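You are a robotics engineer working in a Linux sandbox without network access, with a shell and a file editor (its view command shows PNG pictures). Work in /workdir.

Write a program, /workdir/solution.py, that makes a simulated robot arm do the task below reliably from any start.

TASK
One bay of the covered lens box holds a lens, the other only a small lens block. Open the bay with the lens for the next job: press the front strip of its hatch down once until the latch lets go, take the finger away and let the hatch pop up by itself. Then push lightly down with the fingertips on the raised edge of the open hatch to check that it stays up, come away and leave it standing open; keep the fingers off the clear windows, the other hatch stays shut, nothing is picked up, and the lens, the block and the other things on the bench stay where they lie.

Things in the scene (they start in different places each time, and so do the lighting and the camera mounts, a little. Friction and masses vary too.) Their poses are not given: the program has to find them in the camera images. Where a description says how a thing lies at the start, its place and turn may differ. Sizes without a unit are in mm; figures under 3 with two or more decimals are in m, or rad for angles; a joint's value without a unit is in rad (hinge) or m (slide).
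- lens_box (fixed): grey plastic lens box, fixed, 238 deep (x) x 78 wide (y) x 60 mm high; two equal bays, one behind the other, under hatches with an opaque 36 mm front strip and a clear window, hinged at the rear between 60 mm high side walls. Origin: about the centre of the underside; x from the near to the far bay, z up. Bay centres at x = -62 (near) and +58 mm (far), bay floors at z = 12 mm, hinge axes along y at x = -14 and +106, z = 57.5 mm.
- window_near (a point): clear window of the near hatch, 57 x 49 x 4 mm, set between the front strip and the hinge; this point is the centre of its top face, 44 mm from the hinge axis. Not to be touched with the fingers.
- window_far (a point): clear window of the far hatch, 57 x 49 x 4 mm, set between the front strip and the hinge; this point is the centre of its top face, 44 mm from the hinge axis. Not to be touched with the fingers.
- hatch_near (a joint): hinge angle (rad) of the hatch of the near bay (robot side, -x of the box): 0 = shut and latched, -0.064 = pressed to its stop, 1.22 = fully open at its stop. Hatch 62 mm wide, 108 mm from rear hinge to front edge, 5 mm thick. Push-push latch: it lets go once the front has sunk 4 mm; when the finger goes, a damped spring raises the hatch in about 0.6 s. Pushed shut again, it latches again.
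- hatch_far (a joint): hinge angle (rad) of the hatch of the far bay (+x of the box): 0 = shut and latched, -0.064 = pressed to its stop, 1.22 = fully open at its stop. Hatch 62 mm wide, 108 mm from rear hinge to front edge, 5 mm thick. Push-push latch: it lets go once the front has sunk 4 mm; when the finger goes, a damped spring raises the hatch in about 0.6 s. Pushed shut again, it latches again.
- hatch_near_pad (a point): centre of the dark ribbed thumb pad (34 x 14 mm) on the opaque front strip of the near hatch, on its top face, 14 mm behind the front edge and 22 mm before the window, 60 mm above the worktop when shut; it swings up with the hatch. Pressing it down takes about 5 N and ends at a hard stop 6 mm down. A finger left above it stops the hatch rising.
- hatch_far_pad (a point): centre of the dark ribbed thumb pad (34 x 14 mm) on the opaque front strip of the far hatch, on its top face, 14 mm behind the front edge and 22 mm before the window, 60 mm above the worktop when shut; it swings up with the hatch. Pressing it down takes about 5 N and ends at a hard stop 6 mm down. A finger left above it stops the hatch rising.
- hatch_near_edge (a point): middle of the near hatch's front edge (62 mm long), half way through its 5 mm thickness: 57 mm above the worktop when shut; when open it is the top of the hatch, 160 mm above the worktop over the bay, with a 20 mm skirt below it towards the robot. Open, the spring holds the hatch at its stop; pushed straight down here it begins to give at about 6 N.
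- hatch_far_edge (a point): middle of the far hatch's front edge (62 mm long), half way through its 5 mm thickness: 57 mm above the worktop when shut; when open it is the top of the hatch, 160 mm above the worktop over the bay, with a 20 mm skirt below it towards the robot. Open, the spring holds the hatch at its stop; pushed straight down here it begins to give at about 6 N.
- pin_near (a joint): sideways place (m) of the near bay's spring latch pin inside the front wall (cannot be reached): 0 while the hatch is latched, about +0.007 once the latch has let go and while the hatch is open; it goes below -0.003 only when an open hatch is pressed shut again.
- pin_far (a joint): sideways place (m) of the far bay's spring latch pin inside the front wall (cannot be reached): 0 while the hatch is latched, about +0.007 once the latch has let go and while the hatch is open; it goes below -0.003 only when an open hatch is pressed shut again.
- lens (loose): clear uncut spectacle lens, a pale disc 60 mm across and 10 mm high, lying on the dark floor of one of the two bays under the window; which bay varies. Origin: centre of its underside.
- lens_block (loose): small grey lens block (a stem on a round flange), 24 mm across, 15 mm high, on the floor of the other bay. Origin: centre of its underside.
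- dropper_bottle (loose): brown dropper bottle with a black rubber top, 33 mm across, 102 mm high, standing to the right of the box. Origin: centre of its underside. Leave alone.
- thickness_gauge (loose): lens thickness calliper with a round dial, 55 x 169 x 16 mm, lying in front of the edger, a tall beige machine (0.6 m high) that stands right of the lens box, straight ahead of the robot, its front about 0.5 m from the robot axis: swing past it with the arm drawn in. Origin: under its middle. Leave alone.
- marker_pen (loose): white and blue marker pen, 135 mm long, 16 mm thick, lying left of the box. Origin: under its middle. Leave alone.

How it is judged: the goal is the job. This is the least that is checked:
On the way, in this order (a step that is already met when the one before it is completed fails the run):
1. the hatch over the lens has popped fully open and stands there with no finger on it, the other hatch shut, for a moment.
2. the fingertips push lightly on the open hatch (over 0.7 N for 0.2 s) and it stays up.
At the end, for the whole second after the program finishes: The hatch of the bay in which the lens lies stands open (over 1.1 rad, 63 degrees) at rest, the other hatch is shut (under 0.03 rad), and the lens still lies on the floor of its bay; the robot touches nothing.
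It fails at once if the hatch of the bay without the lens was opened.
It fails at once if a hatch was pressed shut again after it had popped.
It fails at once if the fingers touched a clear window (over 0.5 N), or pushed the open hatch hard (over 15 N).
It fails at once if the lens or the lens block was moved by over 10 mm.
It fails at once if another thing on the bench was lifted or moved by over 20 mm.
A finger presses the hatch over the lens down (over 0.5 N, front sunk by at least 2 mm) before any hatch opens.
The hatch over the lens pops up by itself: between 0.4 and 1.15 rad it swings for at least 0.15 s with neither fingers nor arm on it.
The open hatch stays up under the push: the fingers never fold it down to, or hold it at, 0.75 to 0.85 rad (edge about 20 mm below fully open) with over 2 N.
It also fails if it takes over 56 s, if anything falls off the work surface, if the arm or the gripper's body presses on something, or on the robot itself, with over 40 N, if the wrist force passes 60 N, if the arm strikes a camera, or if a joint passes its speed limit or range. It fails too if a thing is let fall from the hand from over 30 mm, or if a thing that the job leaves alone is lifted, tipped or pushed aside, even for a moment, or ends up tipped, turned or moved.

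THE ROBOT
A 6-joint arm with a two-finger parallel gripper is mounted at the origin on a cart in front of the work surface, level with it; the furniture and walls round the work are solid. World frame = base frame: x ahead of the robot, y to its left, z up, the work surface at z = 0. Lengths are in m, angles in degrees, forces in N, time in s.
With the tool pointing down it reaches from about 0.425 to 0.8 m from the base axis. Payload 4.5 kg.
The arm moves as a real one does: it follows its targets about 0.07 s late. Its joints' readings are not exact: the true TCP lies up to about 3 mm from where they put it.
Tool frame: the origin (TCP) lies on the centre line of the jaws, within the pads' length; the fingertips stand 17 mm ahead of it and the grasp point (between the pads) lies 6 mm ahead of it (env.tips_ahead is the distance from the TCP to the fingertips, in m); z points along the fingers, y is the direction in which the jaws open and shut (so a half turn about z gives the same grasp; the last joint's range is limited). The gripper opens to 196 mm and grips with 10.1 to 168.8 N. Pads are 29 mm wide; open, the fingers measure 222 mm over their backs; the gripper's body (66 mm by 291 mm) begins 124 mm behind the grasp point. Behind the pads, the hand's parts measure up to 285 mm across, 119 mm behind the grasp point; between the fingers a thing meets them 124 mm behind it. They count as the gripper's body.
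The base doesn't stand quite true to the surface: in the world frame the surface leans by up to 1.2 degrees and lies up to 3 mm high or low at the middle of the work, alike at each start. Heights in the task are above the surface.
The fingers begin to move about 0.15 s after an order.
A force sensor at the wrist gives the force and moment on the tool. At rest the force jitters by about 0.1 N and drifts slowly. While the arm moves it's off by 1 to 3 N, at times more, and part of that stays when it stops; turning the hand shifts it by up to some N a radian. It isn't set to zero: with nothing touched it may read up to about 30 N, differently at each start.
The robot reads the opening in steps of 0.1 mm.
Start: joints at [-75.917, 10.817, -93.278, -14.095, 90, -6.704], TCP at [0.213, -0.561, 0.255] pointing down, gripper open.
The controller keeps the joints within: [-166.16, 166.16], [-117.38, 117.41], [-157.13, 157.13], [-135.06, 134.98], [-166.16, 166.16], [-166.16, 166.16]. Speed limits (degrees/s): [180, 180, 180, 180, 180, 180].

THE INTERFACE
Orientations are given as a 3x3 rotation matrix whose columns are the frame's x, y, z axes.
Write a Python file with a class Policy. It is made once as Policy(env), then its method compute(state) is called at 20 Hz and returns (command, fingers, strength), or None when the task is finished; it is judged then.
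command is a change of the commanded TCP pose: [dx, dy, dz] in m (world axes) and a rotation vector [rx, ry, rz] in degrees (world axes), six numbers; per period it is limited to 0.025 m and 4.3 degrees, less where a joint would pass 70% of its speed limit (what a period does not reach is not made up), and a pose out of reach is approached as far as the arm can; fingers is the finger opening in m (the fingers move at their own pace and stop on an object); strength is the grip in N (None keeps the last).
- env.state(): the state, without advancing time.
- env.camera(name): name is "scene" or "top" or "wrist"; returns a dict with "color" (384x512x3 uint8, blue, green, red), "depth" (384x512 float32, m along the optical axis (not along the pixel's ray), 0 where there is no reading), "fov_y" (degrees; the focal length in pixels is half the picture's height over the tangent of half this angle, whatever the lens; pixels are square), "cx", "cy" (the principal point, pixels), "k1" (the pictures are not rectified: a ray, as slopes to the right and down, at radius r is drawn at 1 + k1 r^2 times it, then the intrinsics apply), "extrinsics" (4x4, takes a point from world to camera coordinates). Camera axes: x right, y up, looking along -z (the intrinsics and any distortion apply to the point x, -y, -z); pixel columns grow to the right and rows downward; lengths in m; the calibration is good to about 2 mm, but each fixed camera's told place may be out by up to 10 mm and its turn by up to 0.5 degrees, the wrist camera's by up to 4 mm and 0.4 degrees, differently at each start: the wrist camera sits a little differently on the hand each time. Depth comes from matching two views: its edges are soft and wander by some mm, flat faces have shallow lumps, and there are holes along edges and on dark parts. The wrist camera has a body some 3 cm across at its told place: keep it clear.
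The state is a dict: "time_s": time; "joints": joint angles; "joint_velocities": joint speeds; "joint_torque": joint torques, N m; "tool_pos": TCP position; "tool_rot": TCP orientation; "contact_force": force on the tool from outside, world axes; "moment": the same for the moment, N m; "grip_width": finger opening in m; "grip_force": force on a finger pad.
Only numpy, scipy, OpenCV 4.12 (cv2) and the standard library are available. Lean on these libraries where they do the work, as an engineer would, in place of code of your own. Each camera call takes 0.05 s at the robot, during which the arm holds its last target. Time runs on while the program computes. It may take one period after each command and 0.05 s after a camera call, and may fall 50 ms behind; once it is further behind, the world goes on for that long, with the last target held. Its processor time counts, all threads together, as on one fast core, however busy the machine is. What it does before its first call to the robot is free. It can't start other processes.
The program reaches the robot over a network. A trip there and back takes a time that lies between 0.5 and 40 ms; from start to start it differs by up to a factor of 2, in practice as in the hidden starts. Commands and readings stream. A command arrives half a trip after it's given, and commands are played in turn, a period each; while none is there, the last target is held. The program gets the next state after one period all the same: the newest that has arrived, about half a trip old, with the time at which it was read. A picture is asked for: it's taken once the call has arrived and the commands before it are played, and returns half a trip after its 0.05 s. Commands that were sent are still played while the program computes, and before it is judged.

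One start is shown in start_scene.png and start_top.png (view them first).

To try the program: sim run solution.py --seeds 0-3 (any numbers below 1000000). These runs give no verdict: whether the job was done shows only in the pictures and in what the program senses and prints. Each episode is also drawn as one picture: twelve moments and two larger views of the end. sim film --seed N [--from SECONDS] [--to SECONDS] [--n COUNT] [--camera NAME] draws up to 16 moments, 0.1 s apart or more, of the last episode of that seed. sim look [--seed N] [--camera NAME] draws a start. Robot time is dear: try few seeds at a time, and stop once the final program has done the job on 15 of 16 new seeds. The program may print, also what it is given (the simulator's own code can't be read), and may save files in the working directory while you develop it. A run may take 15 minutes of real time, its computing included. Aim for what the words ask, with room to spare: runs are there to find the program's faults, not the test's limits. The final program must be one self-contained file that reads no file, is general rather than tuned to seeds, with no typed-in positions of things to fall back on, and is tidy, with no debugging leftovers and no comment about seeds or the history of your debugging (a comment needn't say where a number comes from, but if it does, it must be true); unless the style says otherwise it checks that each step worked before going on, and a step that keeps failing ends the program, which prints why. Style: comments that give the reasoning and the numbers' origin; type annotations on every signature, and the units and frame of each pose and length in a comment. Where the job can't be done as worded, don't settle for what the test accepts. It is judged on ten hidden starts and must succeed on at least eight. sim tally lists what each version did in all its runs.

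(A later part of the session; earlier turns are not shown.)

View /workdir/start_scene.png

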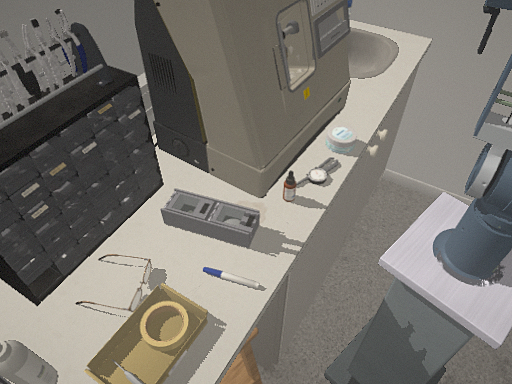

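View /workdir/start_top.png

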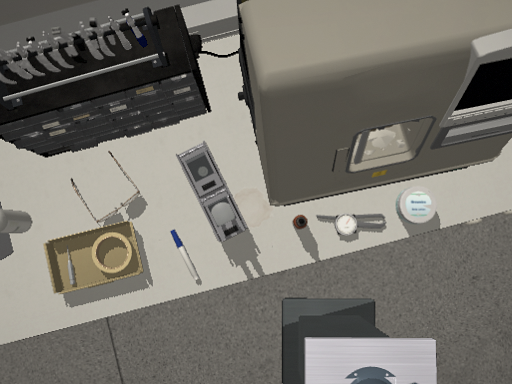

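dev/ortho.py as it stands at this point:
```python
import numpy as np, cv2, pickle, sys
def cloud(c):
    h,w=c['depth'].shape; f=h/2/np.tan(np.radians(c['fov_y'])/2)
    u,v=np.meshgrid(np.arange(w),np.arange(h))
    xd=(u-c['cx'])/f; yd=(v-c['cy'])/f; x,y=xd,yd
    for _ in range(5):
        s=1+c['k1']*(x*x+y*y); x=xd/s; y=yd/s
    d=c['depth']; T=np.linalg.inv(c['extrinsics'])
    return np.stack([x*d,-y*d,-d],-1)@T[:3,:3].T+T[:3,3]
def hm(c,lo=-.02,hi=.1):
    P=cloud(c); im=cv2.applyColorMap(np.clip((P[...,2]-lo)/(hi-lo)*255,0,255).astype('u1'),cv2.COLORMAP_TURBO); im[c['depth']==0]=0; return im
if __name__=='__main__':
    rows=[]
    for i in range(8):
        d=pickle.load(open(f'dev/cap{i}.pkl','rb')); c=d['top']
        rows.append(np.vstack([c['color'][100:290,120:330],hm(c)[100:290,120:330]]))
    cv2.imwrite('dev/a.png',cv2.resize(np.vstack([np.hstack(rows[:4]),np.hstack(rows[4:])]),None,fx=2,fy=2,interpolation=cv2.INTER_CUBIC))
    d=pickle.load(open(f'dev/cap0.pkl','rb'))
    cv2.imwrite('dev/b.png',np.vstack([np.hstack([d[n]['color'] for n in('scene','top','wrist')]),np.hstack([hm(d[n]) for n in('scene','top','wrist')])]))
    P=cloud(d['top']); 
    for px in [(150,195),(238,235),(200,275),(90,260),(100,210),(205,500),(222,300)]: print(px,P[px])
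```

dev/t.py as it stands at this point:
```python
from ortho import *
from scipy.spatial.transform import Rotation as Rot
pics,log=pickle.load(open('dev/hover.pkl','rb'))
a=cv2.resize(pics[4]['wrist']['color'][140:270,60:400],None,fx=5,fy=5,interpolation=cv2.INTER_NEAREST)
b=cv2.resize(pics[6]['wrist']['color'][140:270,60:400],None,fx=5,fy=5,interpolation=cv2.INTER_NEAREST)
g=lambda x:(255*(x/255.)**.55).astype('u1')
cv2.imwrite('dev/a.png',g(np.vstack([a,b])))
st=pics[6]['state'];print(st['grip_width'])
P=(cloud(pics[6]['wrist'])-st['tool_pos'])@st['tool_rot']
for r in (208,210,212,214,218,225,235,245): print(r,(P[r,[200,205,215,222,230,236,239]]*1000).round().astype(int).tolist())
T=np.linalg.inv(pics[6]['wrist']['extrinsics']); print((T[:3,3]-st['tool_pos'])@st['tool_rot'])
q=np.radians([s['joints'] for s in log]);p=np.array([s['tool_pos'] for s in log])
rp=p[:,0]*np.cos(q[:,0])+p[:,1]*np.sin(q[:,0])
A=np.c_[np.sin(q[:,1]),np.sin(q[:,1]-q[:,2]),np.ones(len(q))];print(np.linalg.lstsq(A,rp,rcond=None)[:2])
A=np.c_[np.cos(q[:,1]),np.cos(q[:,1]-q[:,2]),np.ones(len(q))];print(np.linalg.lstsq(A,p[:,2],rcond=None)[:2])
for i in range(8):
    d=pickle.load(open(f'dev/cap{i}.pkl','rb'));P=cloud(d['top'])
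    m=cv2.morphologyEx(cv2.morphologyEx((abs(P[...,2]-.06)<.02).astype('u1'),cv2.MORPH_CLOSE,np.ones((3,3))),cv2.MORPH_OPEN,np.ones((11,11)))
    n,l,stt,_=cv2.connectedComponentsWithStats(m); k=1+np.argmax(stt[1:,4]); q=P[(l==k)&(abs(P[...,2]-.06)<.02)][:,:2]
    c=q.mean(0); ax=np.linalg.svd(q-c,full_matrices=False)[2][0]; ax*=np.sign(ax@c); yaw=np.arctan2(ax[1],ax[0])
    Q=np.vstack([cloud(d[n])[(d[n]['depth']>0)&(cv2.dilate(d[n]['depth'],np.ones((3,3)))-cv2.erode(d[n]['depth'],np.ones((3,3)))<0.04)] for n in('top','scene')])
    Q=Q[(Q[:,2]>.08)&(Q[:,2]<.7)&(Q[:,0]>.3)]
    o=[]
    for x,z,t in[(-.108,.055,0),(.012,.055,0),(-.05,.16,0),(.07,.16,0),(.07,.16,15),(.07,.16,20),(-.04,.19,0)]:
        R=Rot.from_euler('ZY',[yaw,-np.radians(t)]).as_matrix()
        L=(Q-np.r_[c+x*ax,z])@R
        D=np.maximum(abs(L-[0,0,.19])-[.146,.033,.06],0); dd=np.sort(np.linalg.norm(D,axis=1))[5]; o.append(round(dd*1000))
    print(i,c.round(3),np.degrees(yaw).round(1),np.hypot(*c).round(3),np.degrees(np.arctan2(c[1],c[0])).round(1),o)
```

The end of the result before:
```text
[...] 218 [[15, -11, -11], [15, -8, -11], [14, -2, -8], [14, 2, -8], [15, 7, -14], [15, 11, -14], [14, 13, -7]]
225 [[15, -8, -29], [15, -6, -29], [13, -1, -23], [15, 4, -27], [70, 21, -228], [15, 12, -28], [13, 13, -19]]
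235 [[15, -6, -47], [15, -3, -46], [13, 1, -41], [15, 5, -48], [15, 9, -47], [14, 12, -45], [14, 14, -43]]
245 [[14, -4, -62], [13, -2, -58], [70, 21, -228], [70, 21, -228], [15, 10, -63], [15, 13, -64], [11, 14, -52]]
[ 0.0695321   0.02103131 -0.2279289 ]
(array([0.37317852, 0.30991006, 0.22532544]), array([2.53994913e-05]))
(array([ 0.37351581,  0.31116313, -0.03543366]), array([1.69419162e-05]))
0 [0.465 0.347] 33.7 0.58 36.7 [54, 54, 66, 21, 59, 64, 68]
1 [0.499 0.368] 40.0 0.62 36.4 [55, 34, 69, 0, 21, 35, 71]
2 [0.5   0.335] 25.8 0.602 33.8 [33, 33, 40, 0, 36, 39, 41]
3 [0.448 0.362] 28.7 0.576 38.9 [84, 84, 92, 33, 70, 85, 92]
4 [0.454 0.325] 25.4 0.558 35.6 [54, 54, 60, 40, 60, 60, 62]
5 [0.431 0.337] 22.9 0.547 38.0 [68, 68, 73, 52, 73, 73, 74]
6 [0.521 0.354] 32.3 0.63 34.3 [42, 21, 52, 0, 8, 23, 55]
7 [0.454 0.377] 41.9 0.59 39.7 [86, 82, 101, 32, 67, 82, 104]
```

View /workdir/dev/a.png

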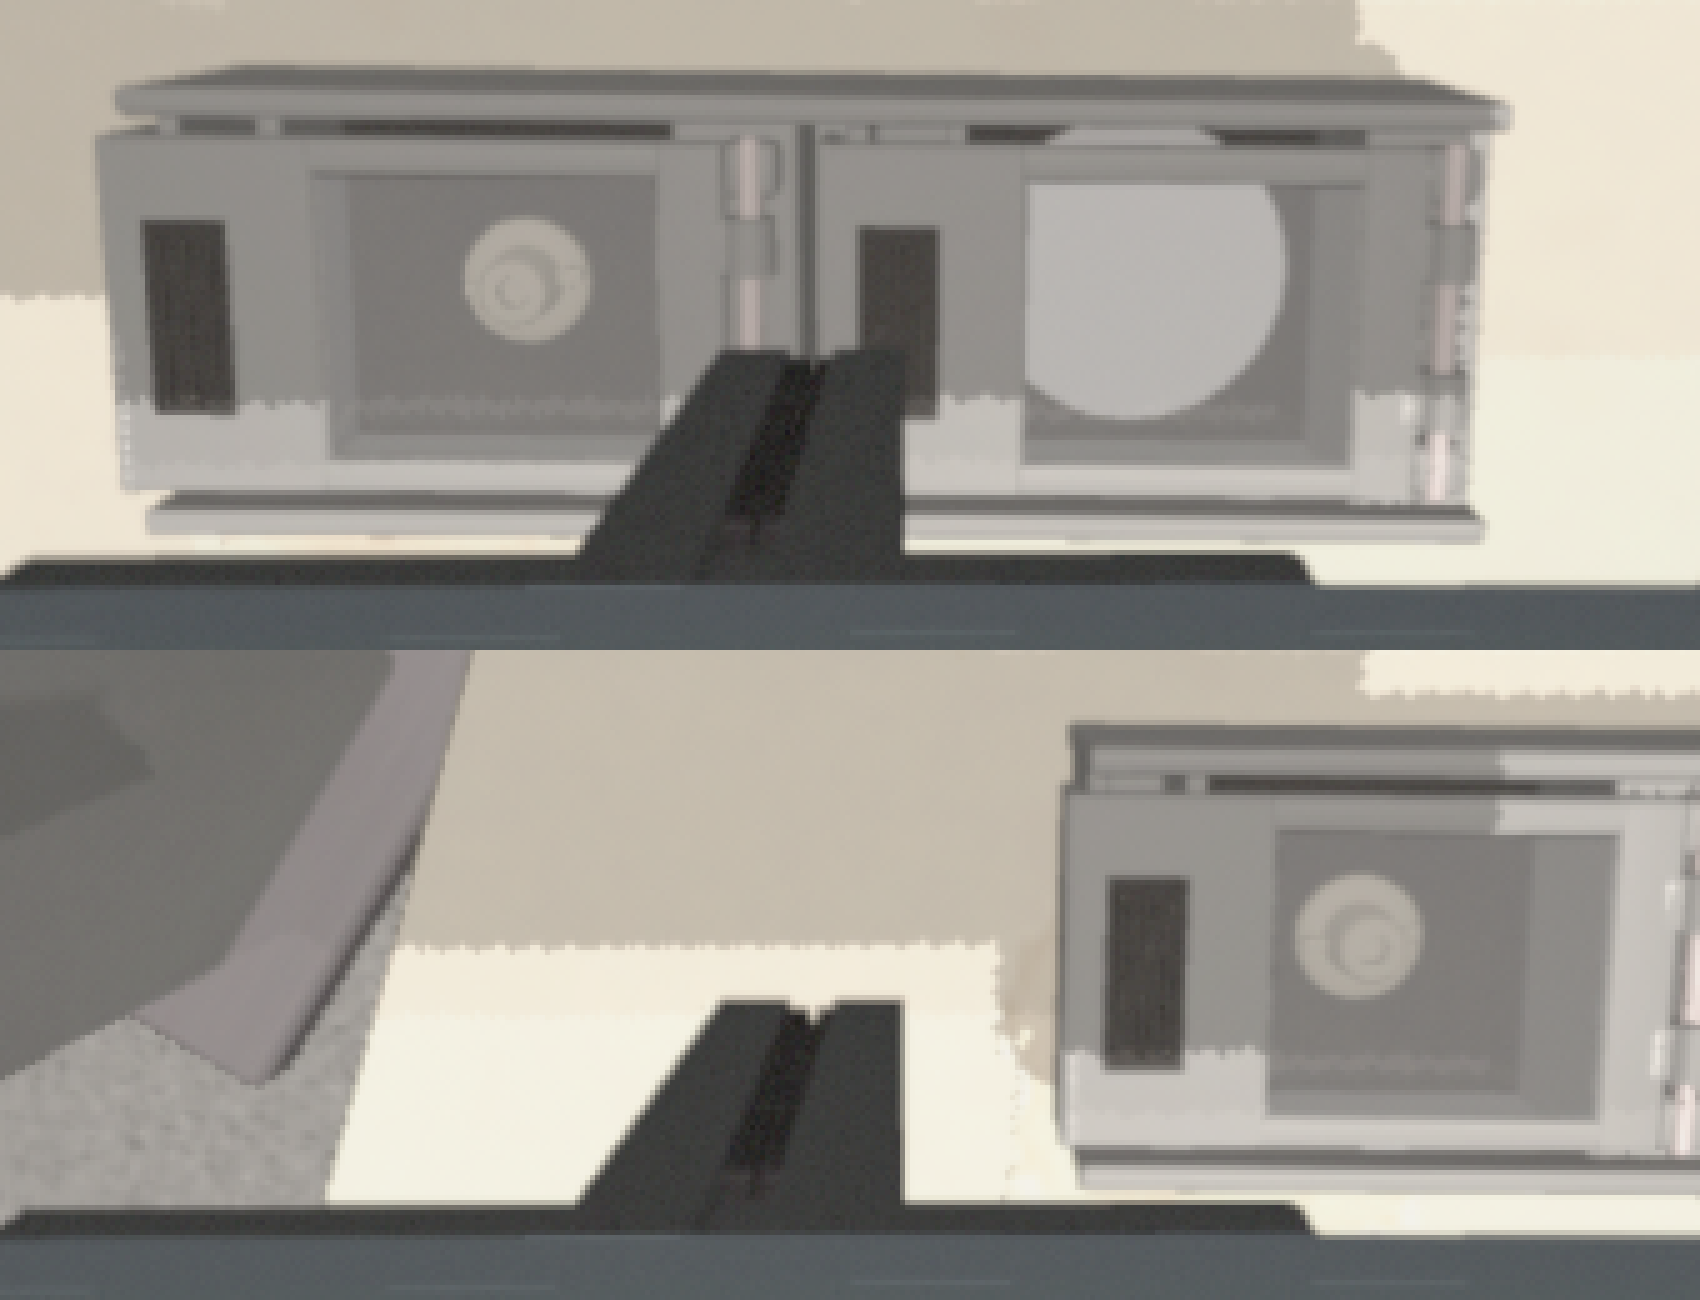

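```bash
cd /workdir; cat > dev/t.py <<'E'
from ortho import *
from scipy.spatial.transform import Rotation as Rot
import itertools
a=np.radians(15);U=np.array([np.cos(a),np.sin(a)]);V=np.array([-U[1],U[0]])
ims=[]
for i in range(8):
    d=pickle.load(open(f'dev/cap{i}.pkl','rb'))
    ims.append(d['wrist']['color'][160:270,150:300])
    Q=np.vstack([cloud(d[n])[(d[n]['depth']>0)&(cv2.dilate(d[n]['depth'],np.ones((3,3)))-cv2.erode(d[n]['depth'],np.ones((3,3)))<0.04)] for n in('top','scene')])
    Q=Q[(Q[:,2]>.12)&(Q[:,2]<.6)&(Q[:,0]>.55)&(Q[:,1]>.38)&(Q[:,1]<.65)&(Q[:,0]<.85)]
    o=[]
    for x,z,t in[(.012,.055,0),(.02,.055,10),(.02,.055,15),(.071,.16,20),(.071,.16,25),(.071,.19,20),(-.05,.19,0)]:
        w=[]
        for u,v,yaw in itertools.product([.6],[.19,.25],[20,32,45]):
            R=Rot.from_euler('ZY',[yaw,-t],degrees=True).as_matrix(); ax=np.array([np.cos(np.radians(yaw)),np.sin(np.radians(yaw))])
            L=(Q-np.r_[u*U+v*V+x*ax,z])@R
            D=np.maximum(abs(L-[0,0,.195])-[.146,.033,.06],0); w.append(np.sort(np.linalg.norm(D,axis=1))[8])
        o.append(round(min(w)*1000))
    print(i,o)
cv2.imwrite('dev/a.png',cv2.resize(np.vstack([np.hstack(ims[:4]),np.hstack(ims[4:])]),None,fx=2,fy=2))
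E
python3 dev/t.py
```

View /workdir/dev/a.png

```text
0 [14, 37, 50, 23, 39, 39, 75]
1 [9, 30, 46, 19, 34, 35, 68]
2 [12, 38, 51, 27, 42, 43, 75]
3 [17, 38, 51, 22, 38, 40, 76]
4 [17, 40, 53, 27, 43, 42, 79]
5 [12, 34, 47, 22, 38, 38, 74]
6 [17, 41, 54, 23, 39, 38, 77]
7 [11, 35, 49, 23, 38, 40, 74]
```

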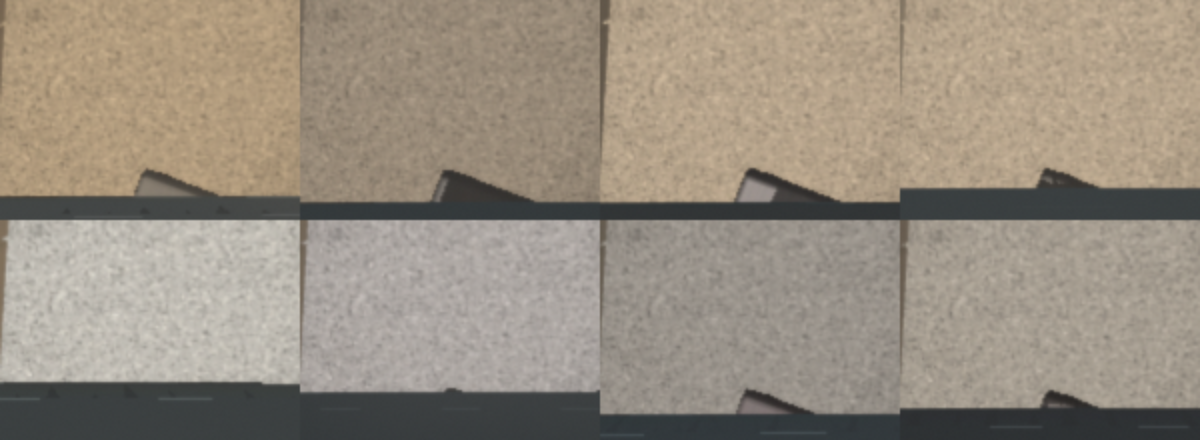

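```bash
cd /workdir; cat > solution.py <<'E'
"""Open the lens box bay that holds the lens, and check that its hatch stays up.

Plan: find the box with the top camera; swing past the edger; survey the box with
the wrist camera; press the thumb pad to its stop; let go; see that the hatch is
up; push lightly on its edge; come away.

Units are m, rad, N and s unless a name ends in _DEG. Frames:
  world  the robot's base frame.
  box    origin under the box, x from the near to the far bay, z up from the worktop.
  tool   origin at the TCP, z along the fingers, y along the jaws' travel.
"""
from __future__ import annotations

from dataclasses import dataclass
from typing import Any, Callable, Generator, Optional, TypeVar

import cv2
import numpy as np
from scipy.optimize import least_squares
from scipy.spatial.transform import Rotation, Slerp

T = TypeVar("T")
Command = tuple[np.ndarray, float, float]  # TCP step (m, degrees; world), opening (m), grip (N)
Steps = Generator[Command, None, T]  # a stretch of the job: one command a period, then a result

PERIOD = 0.05  # s
UP = np.array([0.0, 0.0, 1.0])
ATTEMPTS = 3  # tries at one step before the program gives up

# The box, from the task's description (m, box frame).
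BOX_LENGTH, BOX_WIDTH, BOX_TOP = 0.238, 0.078, 0.060
PAD_SIZE = (0.014, 0.034)  # along x, y
PAD_BEFORE_HINGE = 0.094  # 108 mm hatch, pad 14 mm behind its front edge
WINDOW_BEFORE_HINGE = 0.044
PAD_TRAVEL = 0.006  # down to the hard stop
EDGE_BEFORE_HINGE = 0.035  # highest corner of the open hatch: 108 cos 1.22 - 2.5 sin 1.22 mm
EDGE_HEIGHT = 0.160

# The hand (m, tool frame).
FINGER_HALF_WIDTH = 0.0145  # along x: the pads are 29 mm wide
GRIP = 20.0  # N; only holds the empty fingers together

# Free motion. Speeds are peaks, well inside the limits of 0.5 m/s and 86 degrees/s.
TRAVEL_SPEED = 0.25  # m/s
TURN_SPEED_DEG = 60.0  # per s
SWING_RADIUS = 0.43  # m from the base axis: as far drawn in as the arm reaches
SWING_HEIGHT = 0.26  # m, fingertips, world: the hand passes where the edger's front leans back
SWING_PAST_DEG = 8.0  # swing this far beyond the box, so the hand can turn clear of the edger
SURVEY_SPOT = np.array([-0.06, 0.0, 0.195])  # m, box: both pads in view, above an open hatch
BUMP_FORCE = 15.0  # N; far above the few N that motion puts on the sensor

# Contact.
HOVER = 0.012  # m above a surface, more than the errors in its height add up to
PRESS_SPEED = 0.005  # m/s; the arm runs on for under 1 mm after it is told to stop
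STOP_FORCE = 11.0  # N; the latch takes about 5 N, so only the hard stop gives this much
PUSH_SPEED = 0.003  # m/s
PUSH_FORCE = 2.5  # N; between the 0.7 N that counts and the 6 N at which the hatch gives
PUSH_BAND = (1.3, 6.0)  # N; readings that count as a light push
PUSH_TIME = 0.8  # s
PUSH_GAIN = 0.00003  # m per period per N of force error


class StepFailed(Exception):
    """A step did not work; the message says why."""


@dataclass(frozen=True)
class Bay:
    """One bay and how the hand is held to work on it.

    A lean tips the top of the hand towards the robot. A spot is the place across the
    shut fingertips (m, tool y, positive away from the robot) that is put on the target;
    each fingertip spans 3 to 12 mm from the middle, with a notch between them.
    """

    name: str
    hinge_x: float  # m, box
    press_lean_deg: float
    press_spot: float
    push_lean_deg: float
    push_spot: float

    @property
    def pad(self) -> np.ndarray:
        """Centre of the shut hatch's thumb pad (m, box)."""
        return np.array([self.hinge_x - PAD_BEFORE_HINGE, 0.0, BOX_TOP])

    @property
    def edge(self) -> np.ndarray:
        """Middle of the open hatch's top edge (m, box)."""
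        return np.array([self.hinge_x - EDGE_BEFORE_HINGE, 0.0, EDGE_HEIGHT])


# Near bay: the hand is upright, since a lean would fold the elbow close to its limit.
# The far fingertip does the work, which keeps both fingers well short of the window.
# Far bay: the long gripper body would reach the drawer cabinet behind the box, so the
# hand leans. Pressing, that also lifts the far fingertip away from the window; pushing,
# 20 degrees lays the fingertips flat on the open hatch's edge and skirt.
NEAR = Bay("near", -0.014, press_lean_deg=0.0, press_spot=0.007, push_lean_deg=0.0, push_spot=0.007)
FAR = Bay("far", 0.106, press_lean_deg=10.0, press_spot=-0.008, push_lean_deg=20.0, push_spot=-0.004)


@dataclass(frozen=True)
class Frame:
    """A frame's pose in the world: origin (m) and rotation (columns are its axes)."""

    pos: np.ndarray
    rot: np.ndarray

    def to_world(self, points: np.ndarray) -> np.ndarray:
        return points @ self.rot.T + self.pos

    def to_local(self, points: np.ndarray) -> np.ndarray:
        return (points - self.pos) @ self.rot

    def shifted(self, offset: np.ndarray) -> Frame:
        """The same frame moved by `offset` (m, world)."""
        return Frame(self.pos + offset, self.rot)


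# ---------------------------------------------------------------- seeing


class Picture:
    """One camera shot. `told_error` (m, world) is how far off its told place puts things."""

    def __init__(self, shot: dict[str, Any], told_error: np.ndarray = np.zeros(3)) -> None:
        self.depth = shot["depth"]
        # In log brightness, lighting and shadows add an offset and leave contrasts alone.
        self.log_grey = np.log(cv2.cvtColor(shot["color"], cv2.COLOR_BGR2GRAY).astype(np.float32) + 5)
        focal = self.depth.shape[0] / 2 / np.tan(np.radians(shot["fov_y"]) / 2)
        self.intrinsics = np.array([[focal, 0, shot["cx"]], [0, focal, shot["cy"]], [0, 0, 1]])
        self.distortion = np.array([shot["k1"], 0.0, 0.0, 0.0])
        pose = np.linalg.inv(shot["extrinsics"])
        # OpenCV's camera has y down and looks along +z.
        self.camera = Frame(pose[:3, 3] - told_error, pose[:3, :3] * [1, -1, -1])

    def cloud(self) -> np.ndarray:
        """The depth readings of every other row and column, as N x 3 points (m, world)."""
        rows, cols = 2 * np.array(np.nonzero(self.depth[::2, ::2]))
        pixels = np.column_stack([cols, rows]).astype(np.float32)
        slopes = cv2.undistortPoints(pixels[:, None], self.intrinsics, self.distortion)[:, 0]
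        rays = np.column_stack([slopes, np.ones(len(slopes))])
        return self.camera.to_world(rays * self.depth[rows, cols, None])

    def patch(self, frame: Frame, centre: np.ndarray, xs: np.ndarray, ys: np.ndarray) -> np.ndarray:
        """Log brightness [y, x] on a flat grid, `xs` by `ys` (m) round `centre` (m, in `frame`)."""
        x, y = np.meshgrid(xs, ys)
        grid = centre + np.column_stack([x.ravel(), y.ravel(), np.zeros(x.size)])
        points = self.camera.to_local(frame.to_world(grid))
        pixels, _ = cv2.projectPoints(points, np.zeros(3), np.zeros(3), self.intrinsics, self.distortion)
        lookup = pixels.reshape(*x.shape, 2).astype(np.float32)
        return cv2.remap(self.log_grey, lookup, None, cv2.INTER_LINEAR)


def span(half: float, step: float) -> np.ndarray:
    """Evenly spaced offsets from -half to +half (m)."""
    count = round(half / step)
    return np.arange(-count, count + 1) * step


def fit_worktop(cloud: np.ndarray) -> Frame:
    """A frame whose x-y plane is the worktop, fitted to `cloud` (m, world)."""
    # The worktop is within 30 mm of z = 0 whatever its lean and the camera's error.
    low = cloud[np.abs(cloud[:, 2]) < 0.03][::4]
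    if len(low) < 200:
        raise StepFailed("the worktop is not in view")
    terms = np.column_stack([low[:, :2], np.ones(len(low))])
    start = [0.0, 0.0, np.median(low[:, 2])]
    a, b, c = least_squares(lambda p: terms @ p - low[:, 2], start, loss="cauchy", f_scale=0.002).x
    return Frame(c * UP, Rotation.align_vectors([[-a, -b, 1.0]], [UP])[0].as_matrix())


def frame_on(worktop: Frame, origin: np.ndarray, ahead: np.ndarray) -> Frame:
    """The frame standing on the worktop at `origin`, x along `ahead` (both x, y; m, worktop)."""
    turn = Rotation.from_euler("z", np.arctan2(ahead[1], ahead[0])).as_matrix()
    return Frame(worktop.to_world(np.append(origin, 0.0)), worktop.rot @ turn)


def find_box(picture: Picture) -> Frame:
    """Rough box frame: the plateau of the box's height and size in the depth image."""
    cloud = picture.cloud()
    worktop = fit_worktop(cloud)
    points = worktop.to_local(cloud)
    cell, cells = 0.005, 400  # m; a 2 m square map centred on the robot
    level = points[(np.abs(points[:, 2] - BOX_TOP) < 0.015) & (np.abs(points[:, :2]).max(axis=1) < 0.99)]
    col, row = (np.rint(level[:, :2] / cell).astype(int) + cells // 2).T
    mask = np.zeros((cells, cells), np.uint8)
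    mask[row, col] = 1
    # Fill holes in the depth, then drop all under 45 mm wide: the bottle, and rims of tall things.
    mask = cv2.morphologyEx(mask, cv2.MORPH_CLOSE, np.ones((3, 3), np.uint8))
    mask = cv2.morphologyEx(mask, cv2.MORPH_OPEN, cv2.getStructuringElement(cv2.MORPH_ELLIPSE, (9, 9)))
    for outline in cv2.findContours(mask, cv2.RETR_EXTERNAL, cv2.CHAIN_APPROX_SIMPLE)[0]:
        corners = (cv2.boxPoints(cv2.minAreaRect(outline)) - cells // 2) * cell
        across, along = sorted(np.diff(corners[:3], axis=0), key=np.linalg.norm)
        if abs(np.linalg.norm(along) - BOX_LENGTH) < 0.025 and abs(np.linalg.norm(across) - BOX_WIDTH) < 0.02:
            centre = corners.mean(axis=0)
            return frame_on(worktop, centre, along * np.sign(along @ centre))
    raise StepFailed("nothing of the lens box's size is in view")


def find_pad(picture: Picture, box: Frame, bay: Bay) -> np.ndarray:
    """Centre (m, world) of a bay's dark thumb pad, sought within 18 mm of where `box` puts it."""
    step, border, search = 0.0005, 0.004, 0.018  # m
    half_x, half_y = np.array(PAD_SIZE) / 2
    x, y = np.meshgrid(span(half_x + border, step), span(half_y + border, step))
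    template = cv2.GaussianBlur(((np.abs(x) > half_x) | (np.abs(y) > half_y)).astype(np.float32), (0, 0), 2)
    patch = picture.patch(box, bay.pad, span(half_x + border + search, step), span(half_y + border + search, step))
    _, score, _, place = cv2.minMaxLoc(cv2.matchTemplate(patch, template, cv2.TM_CCOEFF_NORMED))
    if score < 0.55:
        raise StepFailed(f"the {bay.name} thumb pad is not to be seen (match {score:.2f})")
    return box.to_world(bay.pad + np.append(np.array(place) * step - search, 0.0))


def refine_box(picture: Picture, rough: Frame) -> Frame:
    """Exact box frame from the two thumb pads, whose outlines are much sharper than the depth's."""
    worktop = fit_worktop(picture.cloud())
    at = worktop.to_local(rough.pos)[:2]
    box = frame_on(worktop, at, (rough.rot[:, 0] @ worktop.rot)[:2])
    near, far = (worktop.to_local(find_pad(picture, box, bay))[:2] for bay in (NEAR, FAR))
    apart = np.linalg.norm(far - near)
    if abs(apart - (FAR.hinge_x - NEAR.hinge_x)) > 0.005:
        raise StepFailed(f"the thumb pads found lie {apart * 1000:.0f} mm apart, which is not the box's pitch")
    ahead = (far - near) / apart
    return frame_on(worktop, (near + far) / 2 - ahead * (NEAR.pad[0] + FAR.pad[0]) / 2, ahead)


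def far_bay_paler_by(picture: Picture, box: Frame) -> float:
    """Log ratio of the far to the near window's median brightness.

    The pale lens fills most of its window; the block leaves mostly dark floor.
    """
    xs, ys = span(0.022, 0.002), span(0.018, 0.002)  # m; inside the 57 x 49 mm window
    near, far = (
        np.median(picture.patch(box, np.array([bay.hinge_x - WINDOW_BEFORE_HINGE, 0.0, BOX_TOP]), xs, ys))
        for bay in (NEAR, FAR)
    )
    return float(far - near)


def wrist_camera_error(picture: Picture, tips: Frame) -> np.ndarray:
    """Where the wrist camera sees the shut fingertips, less where they are (m, tool).

    They show as a dark shape on the floor. Its end is the tips' edge on the camera's
    side (+x), and its middle there is the jaws' centre line.
    """
    step = 0.00025  # m
    xs, ys = span(0.012, step), span(0.026, step)
    patch = picture.patch(tips, np.array([FINGER_HALF_WIDTH, 0.0, 0.0]), xs, ys)
    grey = np.exp(patch)
    dark = grey < np.mean(np.percentile(grey, [5, 80]))
    widths = dark.sum(axis=0) * step
    end = np.flatnonzero(widths > 0.010).max(initial=0)
    # 1 mm back from the end the corners are no longer blurred.
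    across = ys[dark[:, max(end - 4, 0)]]
    if not 0.020 < np.ptp(across if across.size else ys) < 0.030 or abs(xs[end]) > 0.010:
        raise StepFailed("the wrist camera does not show the fingertips")
    return np.array([xs[end], (across[0] + across[-1]) / 2, 0.0])


def hatch_state(points: np.ndarray, bay: Bay) -> str:
    """'open', 'shut' or 'unclear', from depth points (m, box)."""

    def seen_at(spot: np.ndarray) -> bool:
        return np.count_nonzero((np.abs(points - spot) < [0.008, 0.028, 0.007]).all(axis=1)) >= 25

    # The skirt's face lies just before and below the open edge.
    up, down = seen_at(bay.edge - [0.008, 0.0, 0.003]), seen_at(bay.pad)
    return "unclear" if up == down else "open" if up else "shut"


# ---------------------------------------------------------------- moving


def pointing_down(heading: float) -> np.ndarray:
    """Tool rotation (world) with the fingers down and tool x at `heading` (rad from world x)."""
    return Rotation.from_euler("ZX", [heading, np.pi]).as_matrix()


def tips_on(box: Frame, target: np.ndarray, lean_deg: float = 0.0, spot: float = 0.0) -> Frame:
    """Fingertip pose (world) with their `spot` (m, tool y) on `target` (m, box).

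    The gripper's long body lies along the box and the camera is on the left: the
    edger leaves no room on the right.
    """
    lean = Rotation.from_euler("y", -lean_deg, degrees=True).as_matrix()
    rot = box.rot @ lean @ pointing_down(np.pi / 2)
    return Frame(box.to_world(target) - spot * rot[:, 1], rot)


def drawn_in(bearing: float) -> Frame:
    """Fingertip pose (world) on the swing circle at `bearing` (rad), narrow side outwards."""
    pos = np.array([SWING_RADIUS * np.cos(bearing), SWING_RADIUS * np.sin(bearing), SWING_HEIGHT])
    return Frame(pos, pointing_down(bearing))


def bearing_of(pos: np.ndarray) -> float:
    """Angle (rad) of a point (m, world) round the base axis."""
    return float(np.arctan2(pos[1], pos[0]))


class Arm:
    """Motion of the shut fingertips. Poses are the fingertips' centre with the tool's axes (world)."""

    def __init__(self, state: dict[str, Any], tips_ahead: float) -> None:
        self.state = state
        self.tips_ahead = tips_ahead  # m
        self.target = self.tips  # sum of the commands so far

    @property
    def tips(self) -> Frame:
        rot = np.asarray(self.state["tool_rot"])
        return Frame(self.state["tool_pos"] + self.tips_ahead * rot[:, 2], rot)

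    @property
    def force(self) -> np.ndarray:
        """Wrist force (N, world), with the sensor's unknown offset."""
        return np.asarray(self.state["contact_force"])

    def command(self, goal: Frame) -> Command:
        """The command that takes the target to `goal` in one period."""
        shift = goal.pos - self.target.pos - self.tips_ahead * (goal.rot[:, 2] - self.target.rot[:, 2])
        turn = Rotation.from_matrix(goal.rot @ self.target.rot.T).as_rotvec(degrees=True)
        self.target = goal
        return np.concatenate([shift, turn]), 0.0, GRIP

    def hold(self, duration: float) -> Steps[np.ndarray]:
        """Stand still for `duration` (s); returns the mean force (N, world)."""
        readings = []
        for _ in range(round(duration / PERIOD)):
            yield self.command(self.target)
            readings.append(self.force)
        return np.mean(readings, axis=0)

    def follow(self, path: Callable[[float], Frame], duration: float) -> Steps[None]:
        """Run along `path` (0 to 1) with a smooth start and stop; a bump ends the job."""
        count = int(np.ceil(duration / PERIOD))
        before = self.force
        for share in np.arange(1, count + 1) / count:
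            yield self.command(path(share * share * (3 - 2 * share)))
            if np.linalg.norm(self.force - before) > BUMP_FORCE:
                raise StepFailed(f"the hand bumped into something at {self.tips.pos.round(3)}")

    def move(self, goal: Frame) -> Steps[None]:
        """Go straight to `goal`."""
        start = self.target
        ends = Rotation.from_matrix([start.rot, goal.rot])
        turn = Slerp([0, 1], ends)
        turn_deg = np.degrees((ends[1] * ends[0].inv()).magnitude())
        at_peak = max(np.linalg.norm(goal.pos - start.pos) / TRAVEL_SPEED, turn_deg / TURN_SPEED_DEG)
        # The smooth profile peaks at 1.5 times its mean speed.
        yield from self.follow(
            lambda s: Frame(start.pos + s * (goal.pos - start.pos), turn(s).as_matrix()), max(1.5 * at_peak, 0.5)
        )

    def swing(self, bearing: float) -> Steps[None]:
        """Draw the arm in and swing it round the base to `bearing` (rad, world)."""
        start = bearing_of(self.target.pos)
        yield from self.move(drawn_in(start))
        duration = 1.5 * abs(np.degrees(bearing - start)) / TURN_SPEED_DEG
        yield from self.follow(lambda s: drawn_in(start + s * (bearing - start)), duration)

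    def place(self, goal: Frame) -> Steps[None]:
        """Go to `goal`, come to rest, and make up what the commands fell short by."""
        for _ in range(ATTEMPTS):
            yield from self.move(goal)
            yield from self.hold(0.35)
            self.target = self.tips
            miss = np.linalg.norm(self.target.pos - goal.pos)
            if miss < 0.001:
                return
        raise StepFailed(f"the arm stays {miss * 1000:.0f} mm short of {goal.pos.round(3)}")

    def lower_until(self, force: float, zero: np.ndarray, speed: float, reach: float) -> Steps[bool]:
        """Sink at `speed` (m/s), at most `reach` (m), until pushed up by `force` (N) over `zero`."""
        for _ in range(round(reach / (speed * PERIOD))):
            yield self.command(self.target.shifted(-speed * PERIOD * UP))
            if (self.force - zero)[2] > force:
                return True
        return False


# ---------------------------------------------------------------- the job


class Policy:
    def __init__(self, env: Any) -> None:
        self.env = env
        self.arm = Arm(env.state(), env.tips_ahead)
        self.camera_error = np.zeros(3)  # m, tool; see wrist_camera_error
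        self.steps = self.job()

    def compute(self, state: dict[str, Any]) -> Optional[Command]:
        self.arm.state = state
        try:
            return next(self.steps, None)
        except StepFailed as failure:
            print(f"Stopped: {failure}.")
            return None

    def job(self) -> Steps[None]:
        yield from self.shut_fingers()
        self.camera_error = yield from self.look("wrist", lambda p: wrist_camera_error(p, self.arm.tips))
        box, top_vote = yield from self.look("top", lambda p: self.survey(p, find_box(p)))

        yield from self.arm.swing(bearing_of(box.pos) + np.radians(SWING_PAST_DEG))
        aside = Frame(self.arm.target.pos, tips_on(box, SURVEY_SPOT).rot)
        yield from self.arm.move(aside)
        yield from self.arm.place(tips_on(box, SURVEY_SPOT))
        box, wrist_vote = yield from self.look("wrist", lambda p: self.survey(p, box))
        bay = self.choose_bay(top_vote, wrist_vote)

        height_error = yield from self.open_hatch(box, bay)
        yield from self.push_edge(box.shifted(height_error * UP), bay)
        if not (yield from self.stands_open(box, bay)):
            raise StepFailed("the hatch is shut after the push")
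        yield from self.arm.place(aside)
        print(f"Done: the {bay.name} hatch stands open.")

    def look(self, camera: str, read: Callable[[Picture], T]) -> Steps[T]:
        """Take a picture and `read` it; take another if that fails."""
        for _ in range(ATTEMPTS):
            error = self.arm.tips.rot @ self.camera_error if camera == "wrist" else np.zeros(3)
            try:
                result = read(Picture(self.env.camera(camera), error))
            except StepFailed as failure:
                reason = failure
                yield from self.arm.hold(0.5)
            else:
                yield from self.arm.hold(0.1)
                return result
        raise reason

    def shut_fingers(self) -> Steps[None]:
        for _ in range(25):
            yield from self.arm.hold(0.2)
            if self.arm.state["grip_width"] < 0.002:
                return
        raise StepFailed("the fingers do not shut")

    @staticmethod
    def survey(picture: Picture, rough: Frame) -> tuple[Frame, float]:
        """The box frame, and how much paler the far bay is than the near one."""
        box = refine_box(picture, rough)
        return box, far_bay_paler_by(picture, box)

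    @staticmethod
    def choose_bay(top_vote: float, wrist_vote: float) -> Bay:
        """The paler bay. A wrong hatch can't be undone, so the two cameras together must be sure."""
        votes = f"far bay paler by {top_vote:+.2f} from the top, {wrist_vote:+.2f} from the wrist"
        if abs(top_vote + wrist_vote) < 0.25:
            raise StepFailed(f"can't tell which bay holds the lens ({votes})")
        bay = FAR if top_vote + wrist_vote > 0 else NEAR
        print(f"The lens is in the {bay.name} bay ({votes}).")
        return bay

    def stands_open(self, box: Frame, bay: Bay) -> Steps[bool]:
        """Look from above: True if the bay's hatch is up, False if it is still shut."""

        def read(picture: Picture) -> bool:
            points = box.to_local(picture.cloud())
            own, other = hatch_state(points, bay), hatch_state(points, NEAR if bay is FAR else FAR)
            if own == "unclear" or other != "shut":
                raise StepFailed(f"the {bay.name} hatch looks {own} and the other one {other}")
            return own == "open"

        yield from self.arm.place(tips_on(box, SURVEY_SPOT))
        return (yield from self.look("wrist", read))

    def open_hatch(self, box: Frame, bay: Bay) -> Steps[float]:
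        """Press until the hatch pops; returns how much higher (m) the box felt than it looked."""
        for attempt in range(ATTEMPTS):
            # Only a hatch that is seen to be still shut gets another, firmer press.
            height_error = yield from self.press_pad(box, bay, STOP_FORCE + 4.0 * attempt)
            if (yield from self.stands_open(box, bay)):
                return height_error
            print("The hatch is still shut.")
        raise StepFailed("the latch does not let go")

    def press_pad(self, box: Frame, bay: Bay, force: float) -> Steps[float]:
        """Press the pad to its stop with `force` (N) and let go; returns the box's height error (m)."""
        arm = self.arm
        on_pad = tips_on(box, bay.pad, bay.press_lean_deg, bay.press_spot)
        yield from arm.move(on_pad.shifted(0.06 * UP))
        yield from arm.place(on_pad.shifted(HOVER * UP))
        zero = yield from arm.hold(0.3)
        stopped = yield from arm.lower_until(force, zero, PRESS_SPEED, 2 * HOVER + PAD_TRAVEL)
        height_error = arm.tips.pos[2] + PAD_TRAVEL - on_pad.pos[2]

        # The hatch swings up and away from the robot. Leaving briskly up and towards
        # the robot takes the fingers out of its arc early in the swing.
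        back = -0.04 * box.rot[:, 0]
        start = arm.target
        yield from arm.follow(lambda s: start.shifted(0.06 * s * UP + back * s * (1 + s) / 2), 0.35)
        yield from arm.move(tips_on(box, np.array([bay.pad[0] - 0.04, 0.0, SURVEY_SPOT[2]])))
        if not stopped:
            raise StepFailed("the fingertips did not meet the pad's stop")
        print(f"Pressed the pad to its stop, {height_error * 1000:+.1f} mm from the height expected.")
        return height_error

    def push_edge(self, box: Frame, bay: Bay) -> Steps[None]:
        """Push lightly down on the open hatch's edge, feel that it holds, and lift off."""
        arm = self.arm
        on_edge = tips_on(box, bay.edge, bay.push_lean_deg, bay.push_spot)
        clear = on_edge.shifted((SURVEY_SPOT[2] - EDGE_HEIGHT) * UP)
        # Lean first, then advance: the gripper's body stays back from the cabinet.
        yield from arm.move(Frame(arm.target.pos, on_edge.rot))
        yield from arm.move(clear)
        for _ in range(ATTEMPTS):
            yield from arm.place(on_edge.shifted(HOVER / 2 * UP))
            zero = yield from arm.hold(0.4)
            pushes = []
            if (yield from arm.lower_until(PUSH_BAND[0], zero, PUSH_SPEED, HOVER)):
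                pushes = yield from self.hold_push(zero)
            sunk = on_edge.pos[2] - arm.tips.pos[2]
            if pushes:
                break
        yield from arm.move(clear)
        yield from arm.move(Frame(box.to_world(SURVEY_SPOT), on_edge.rot))
        if not pushes:
            raise StepFailed("the open hatch did not bear a light push")
        print(f"The hatch bore {np.mean(pushes):.1f} N, {-sunk * 1000:+.1f} mm from the height expected.")

    def hold_push(self, zero: np.ndarray) -> Steps[list[float]]:
        """Regulate the push; returns PUSH_TIME's worth of unbroken light readings (N), or none."""
        pushes: list[float] = []
        for _ in range(round(3.0 / PERIOD)):
            push = float((self.arm.force - zero)[2])
            pushes = [*pushes, push] if PUSH_BAND[0] < push < PUSH_BAND[1] else []
            if len(pushes) * PERIOD >= PUSH_TIME:
                return pushes
            yield self.arm.command(self.arm.target.shifted(PUSH_GAIN * (push - PUSH_FORCE) * UP))
        return []
E
cat > dev/mk.py <<'E'
src=open('/workdir/solution.py').read()
src+='''

import pickle, os
_P=Policy
class _Env:
    def __init__(s,e): s.e=e; s.tips_ahead=e.tips_ahead; s.shots=[]
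    def state(s): return s.e.state()
    def camera(s,n):
        c=s.e.camera(n); s.shots.append((n,c,s.p.arm.state)); return c
class Policy(_P):
    def __init__(s,env):
        s.w=_Env(env); s.w.p=s; s.log=[]; super().__init__(s.w)
    def compute(s,st):
        c=super().compute(st)
        g=s.steps; names=[]
        while g is not None and hasattr(g,'gi_code'): names.append(g.gi_code.co_name); g=g.gi_yieldfrom
        s.log.append((st,s.arm.target.pos,s.arm.tips.pos,'/'.join(names[1:])))
        if c is None:
            i=0
            while os.path.exists(f'/workdir/dev/run{i}.pkl'): i+=1
            pickle.dump((s.log,s.w.shots,s.camera_error),open(f'/workdir/dev/run{i}.pkl','wb')); print('run',i,'camerr',(s.camera_error*1000).round(1))
        return c
'''
open('/workdir/dev/logged.py','w').write(src)
E
cat > dev/t.py <<'E'
import sys,pickle,time,numpy as np; sys.path.insert(0,'.')
from solution import *
for i in range(8):
    d=pickle.load(open(f'dev/cap{i}.pkl','rb')); t=time.time(); p=Picture(d['top']); r=find_box(p); b,v=Policy.survey(p,r)
    print(i,r.pos.round(4),b.pos.round(4),np.degrees([bearing_of(r.rot[:,0]),bearing_of(b.rot[:,0])]).round(1),b.rot[:,2].round(3),round(v,2),round(time.time()-t,2))
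    if i==6: B=b
pics,log=pickle.load(open('dev/hover.pkl','rb'))
for k in (2,3,6):
    st=pics[k]['state']; p=Picture(pics[k]['wrist'])
    try: print(wrist_camera_error(p,Arm(st,.017).tips))
    except Exception as e: print(e)
    try:
        b,v=Policy.survey(p,B); print(b.pos.round(4),np.degrees(bearing_of(b.rot[:,0])),b.rot[:,2].round(3),v); L=b.to_local(p.cloud()); print([hatch_state(L,x) for x in(NEAR,FAR)], np.median(L[(abs(L-[0,0,.06])<[.1,.02,.01]).all(1),2]))
    except Exception as e: print(e)
E
python3 dev/t.py
```

```text
0 [ 0.4665  0.3477 -0.0025] [ 0.4704  0.3509 -0.0025] [33.7 33.7] [0.012 0.    1.   ] -0.76 0.04
1 [ 0.5008  0.3704 -0.0008] [ 0.5048  0.3722 -0.0009] [39.5 39.9] [0.013 0.007 1.   ] 0.76 0.03
2 [0.5005 0.334  0.0024] [0.5043 0.3365 0.0024] [26.6 26.3] [0.009 0.004 1.   ] 0.78 0.03
3 [0.4469 0.3609 0.0044] [0.452  0.3619 0.0043] [26.6 28.7] [0.012 0.014 1.   ] 0.71 0.03
4 [ 0.455   0.325  -0.0049] [ 0.4598  0.3276 -0.005 ] [26.6 25.8] [0.012 0.007 1.   ] 0.75 0.03
5 [ 0.4824  0.3648 -0.0115] [ 0.4889  0.3664 -0.0116] [27.9 28.6] [0.015 0.006 1.   ] -0.73 0.03
6 [ 0.5219  0.3549 -0.0027] [ 0.5246  0.3571 -0.0028] [32.  32.5] [0.008 0.011 1.   ] 0.48 0.02
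7 [ 0.4524  0.3774 -0.0027] [ 0.4582  0.38   -0.0027] [42.7 42.7] [0.003 0.006 1.   ] -0.8 0.02
the wrist camera does not show the fingertips
[0.526  0.3629 0.0036] 31.521992730164893 [0.009 0.006 1.   ] 0.6919064521789551
['shut', 'shut'] 0.059536674767508985
the wrist camera does not show the fingertips
[0.526  0.3629 0.0035] 31.521959426134714 [0.009 0.006 1.   ] 0.6913623809814453
['shut', 'shut'] 0.059550933750610574
[-0.001   -0.00025  0.     ]
[0.5264 0.3615 0.0036] 31.28250769024471 [0.008 0.006 1.   ] 0.11329460144042969
['shut', 'shut'] 0.05949539896145312
```

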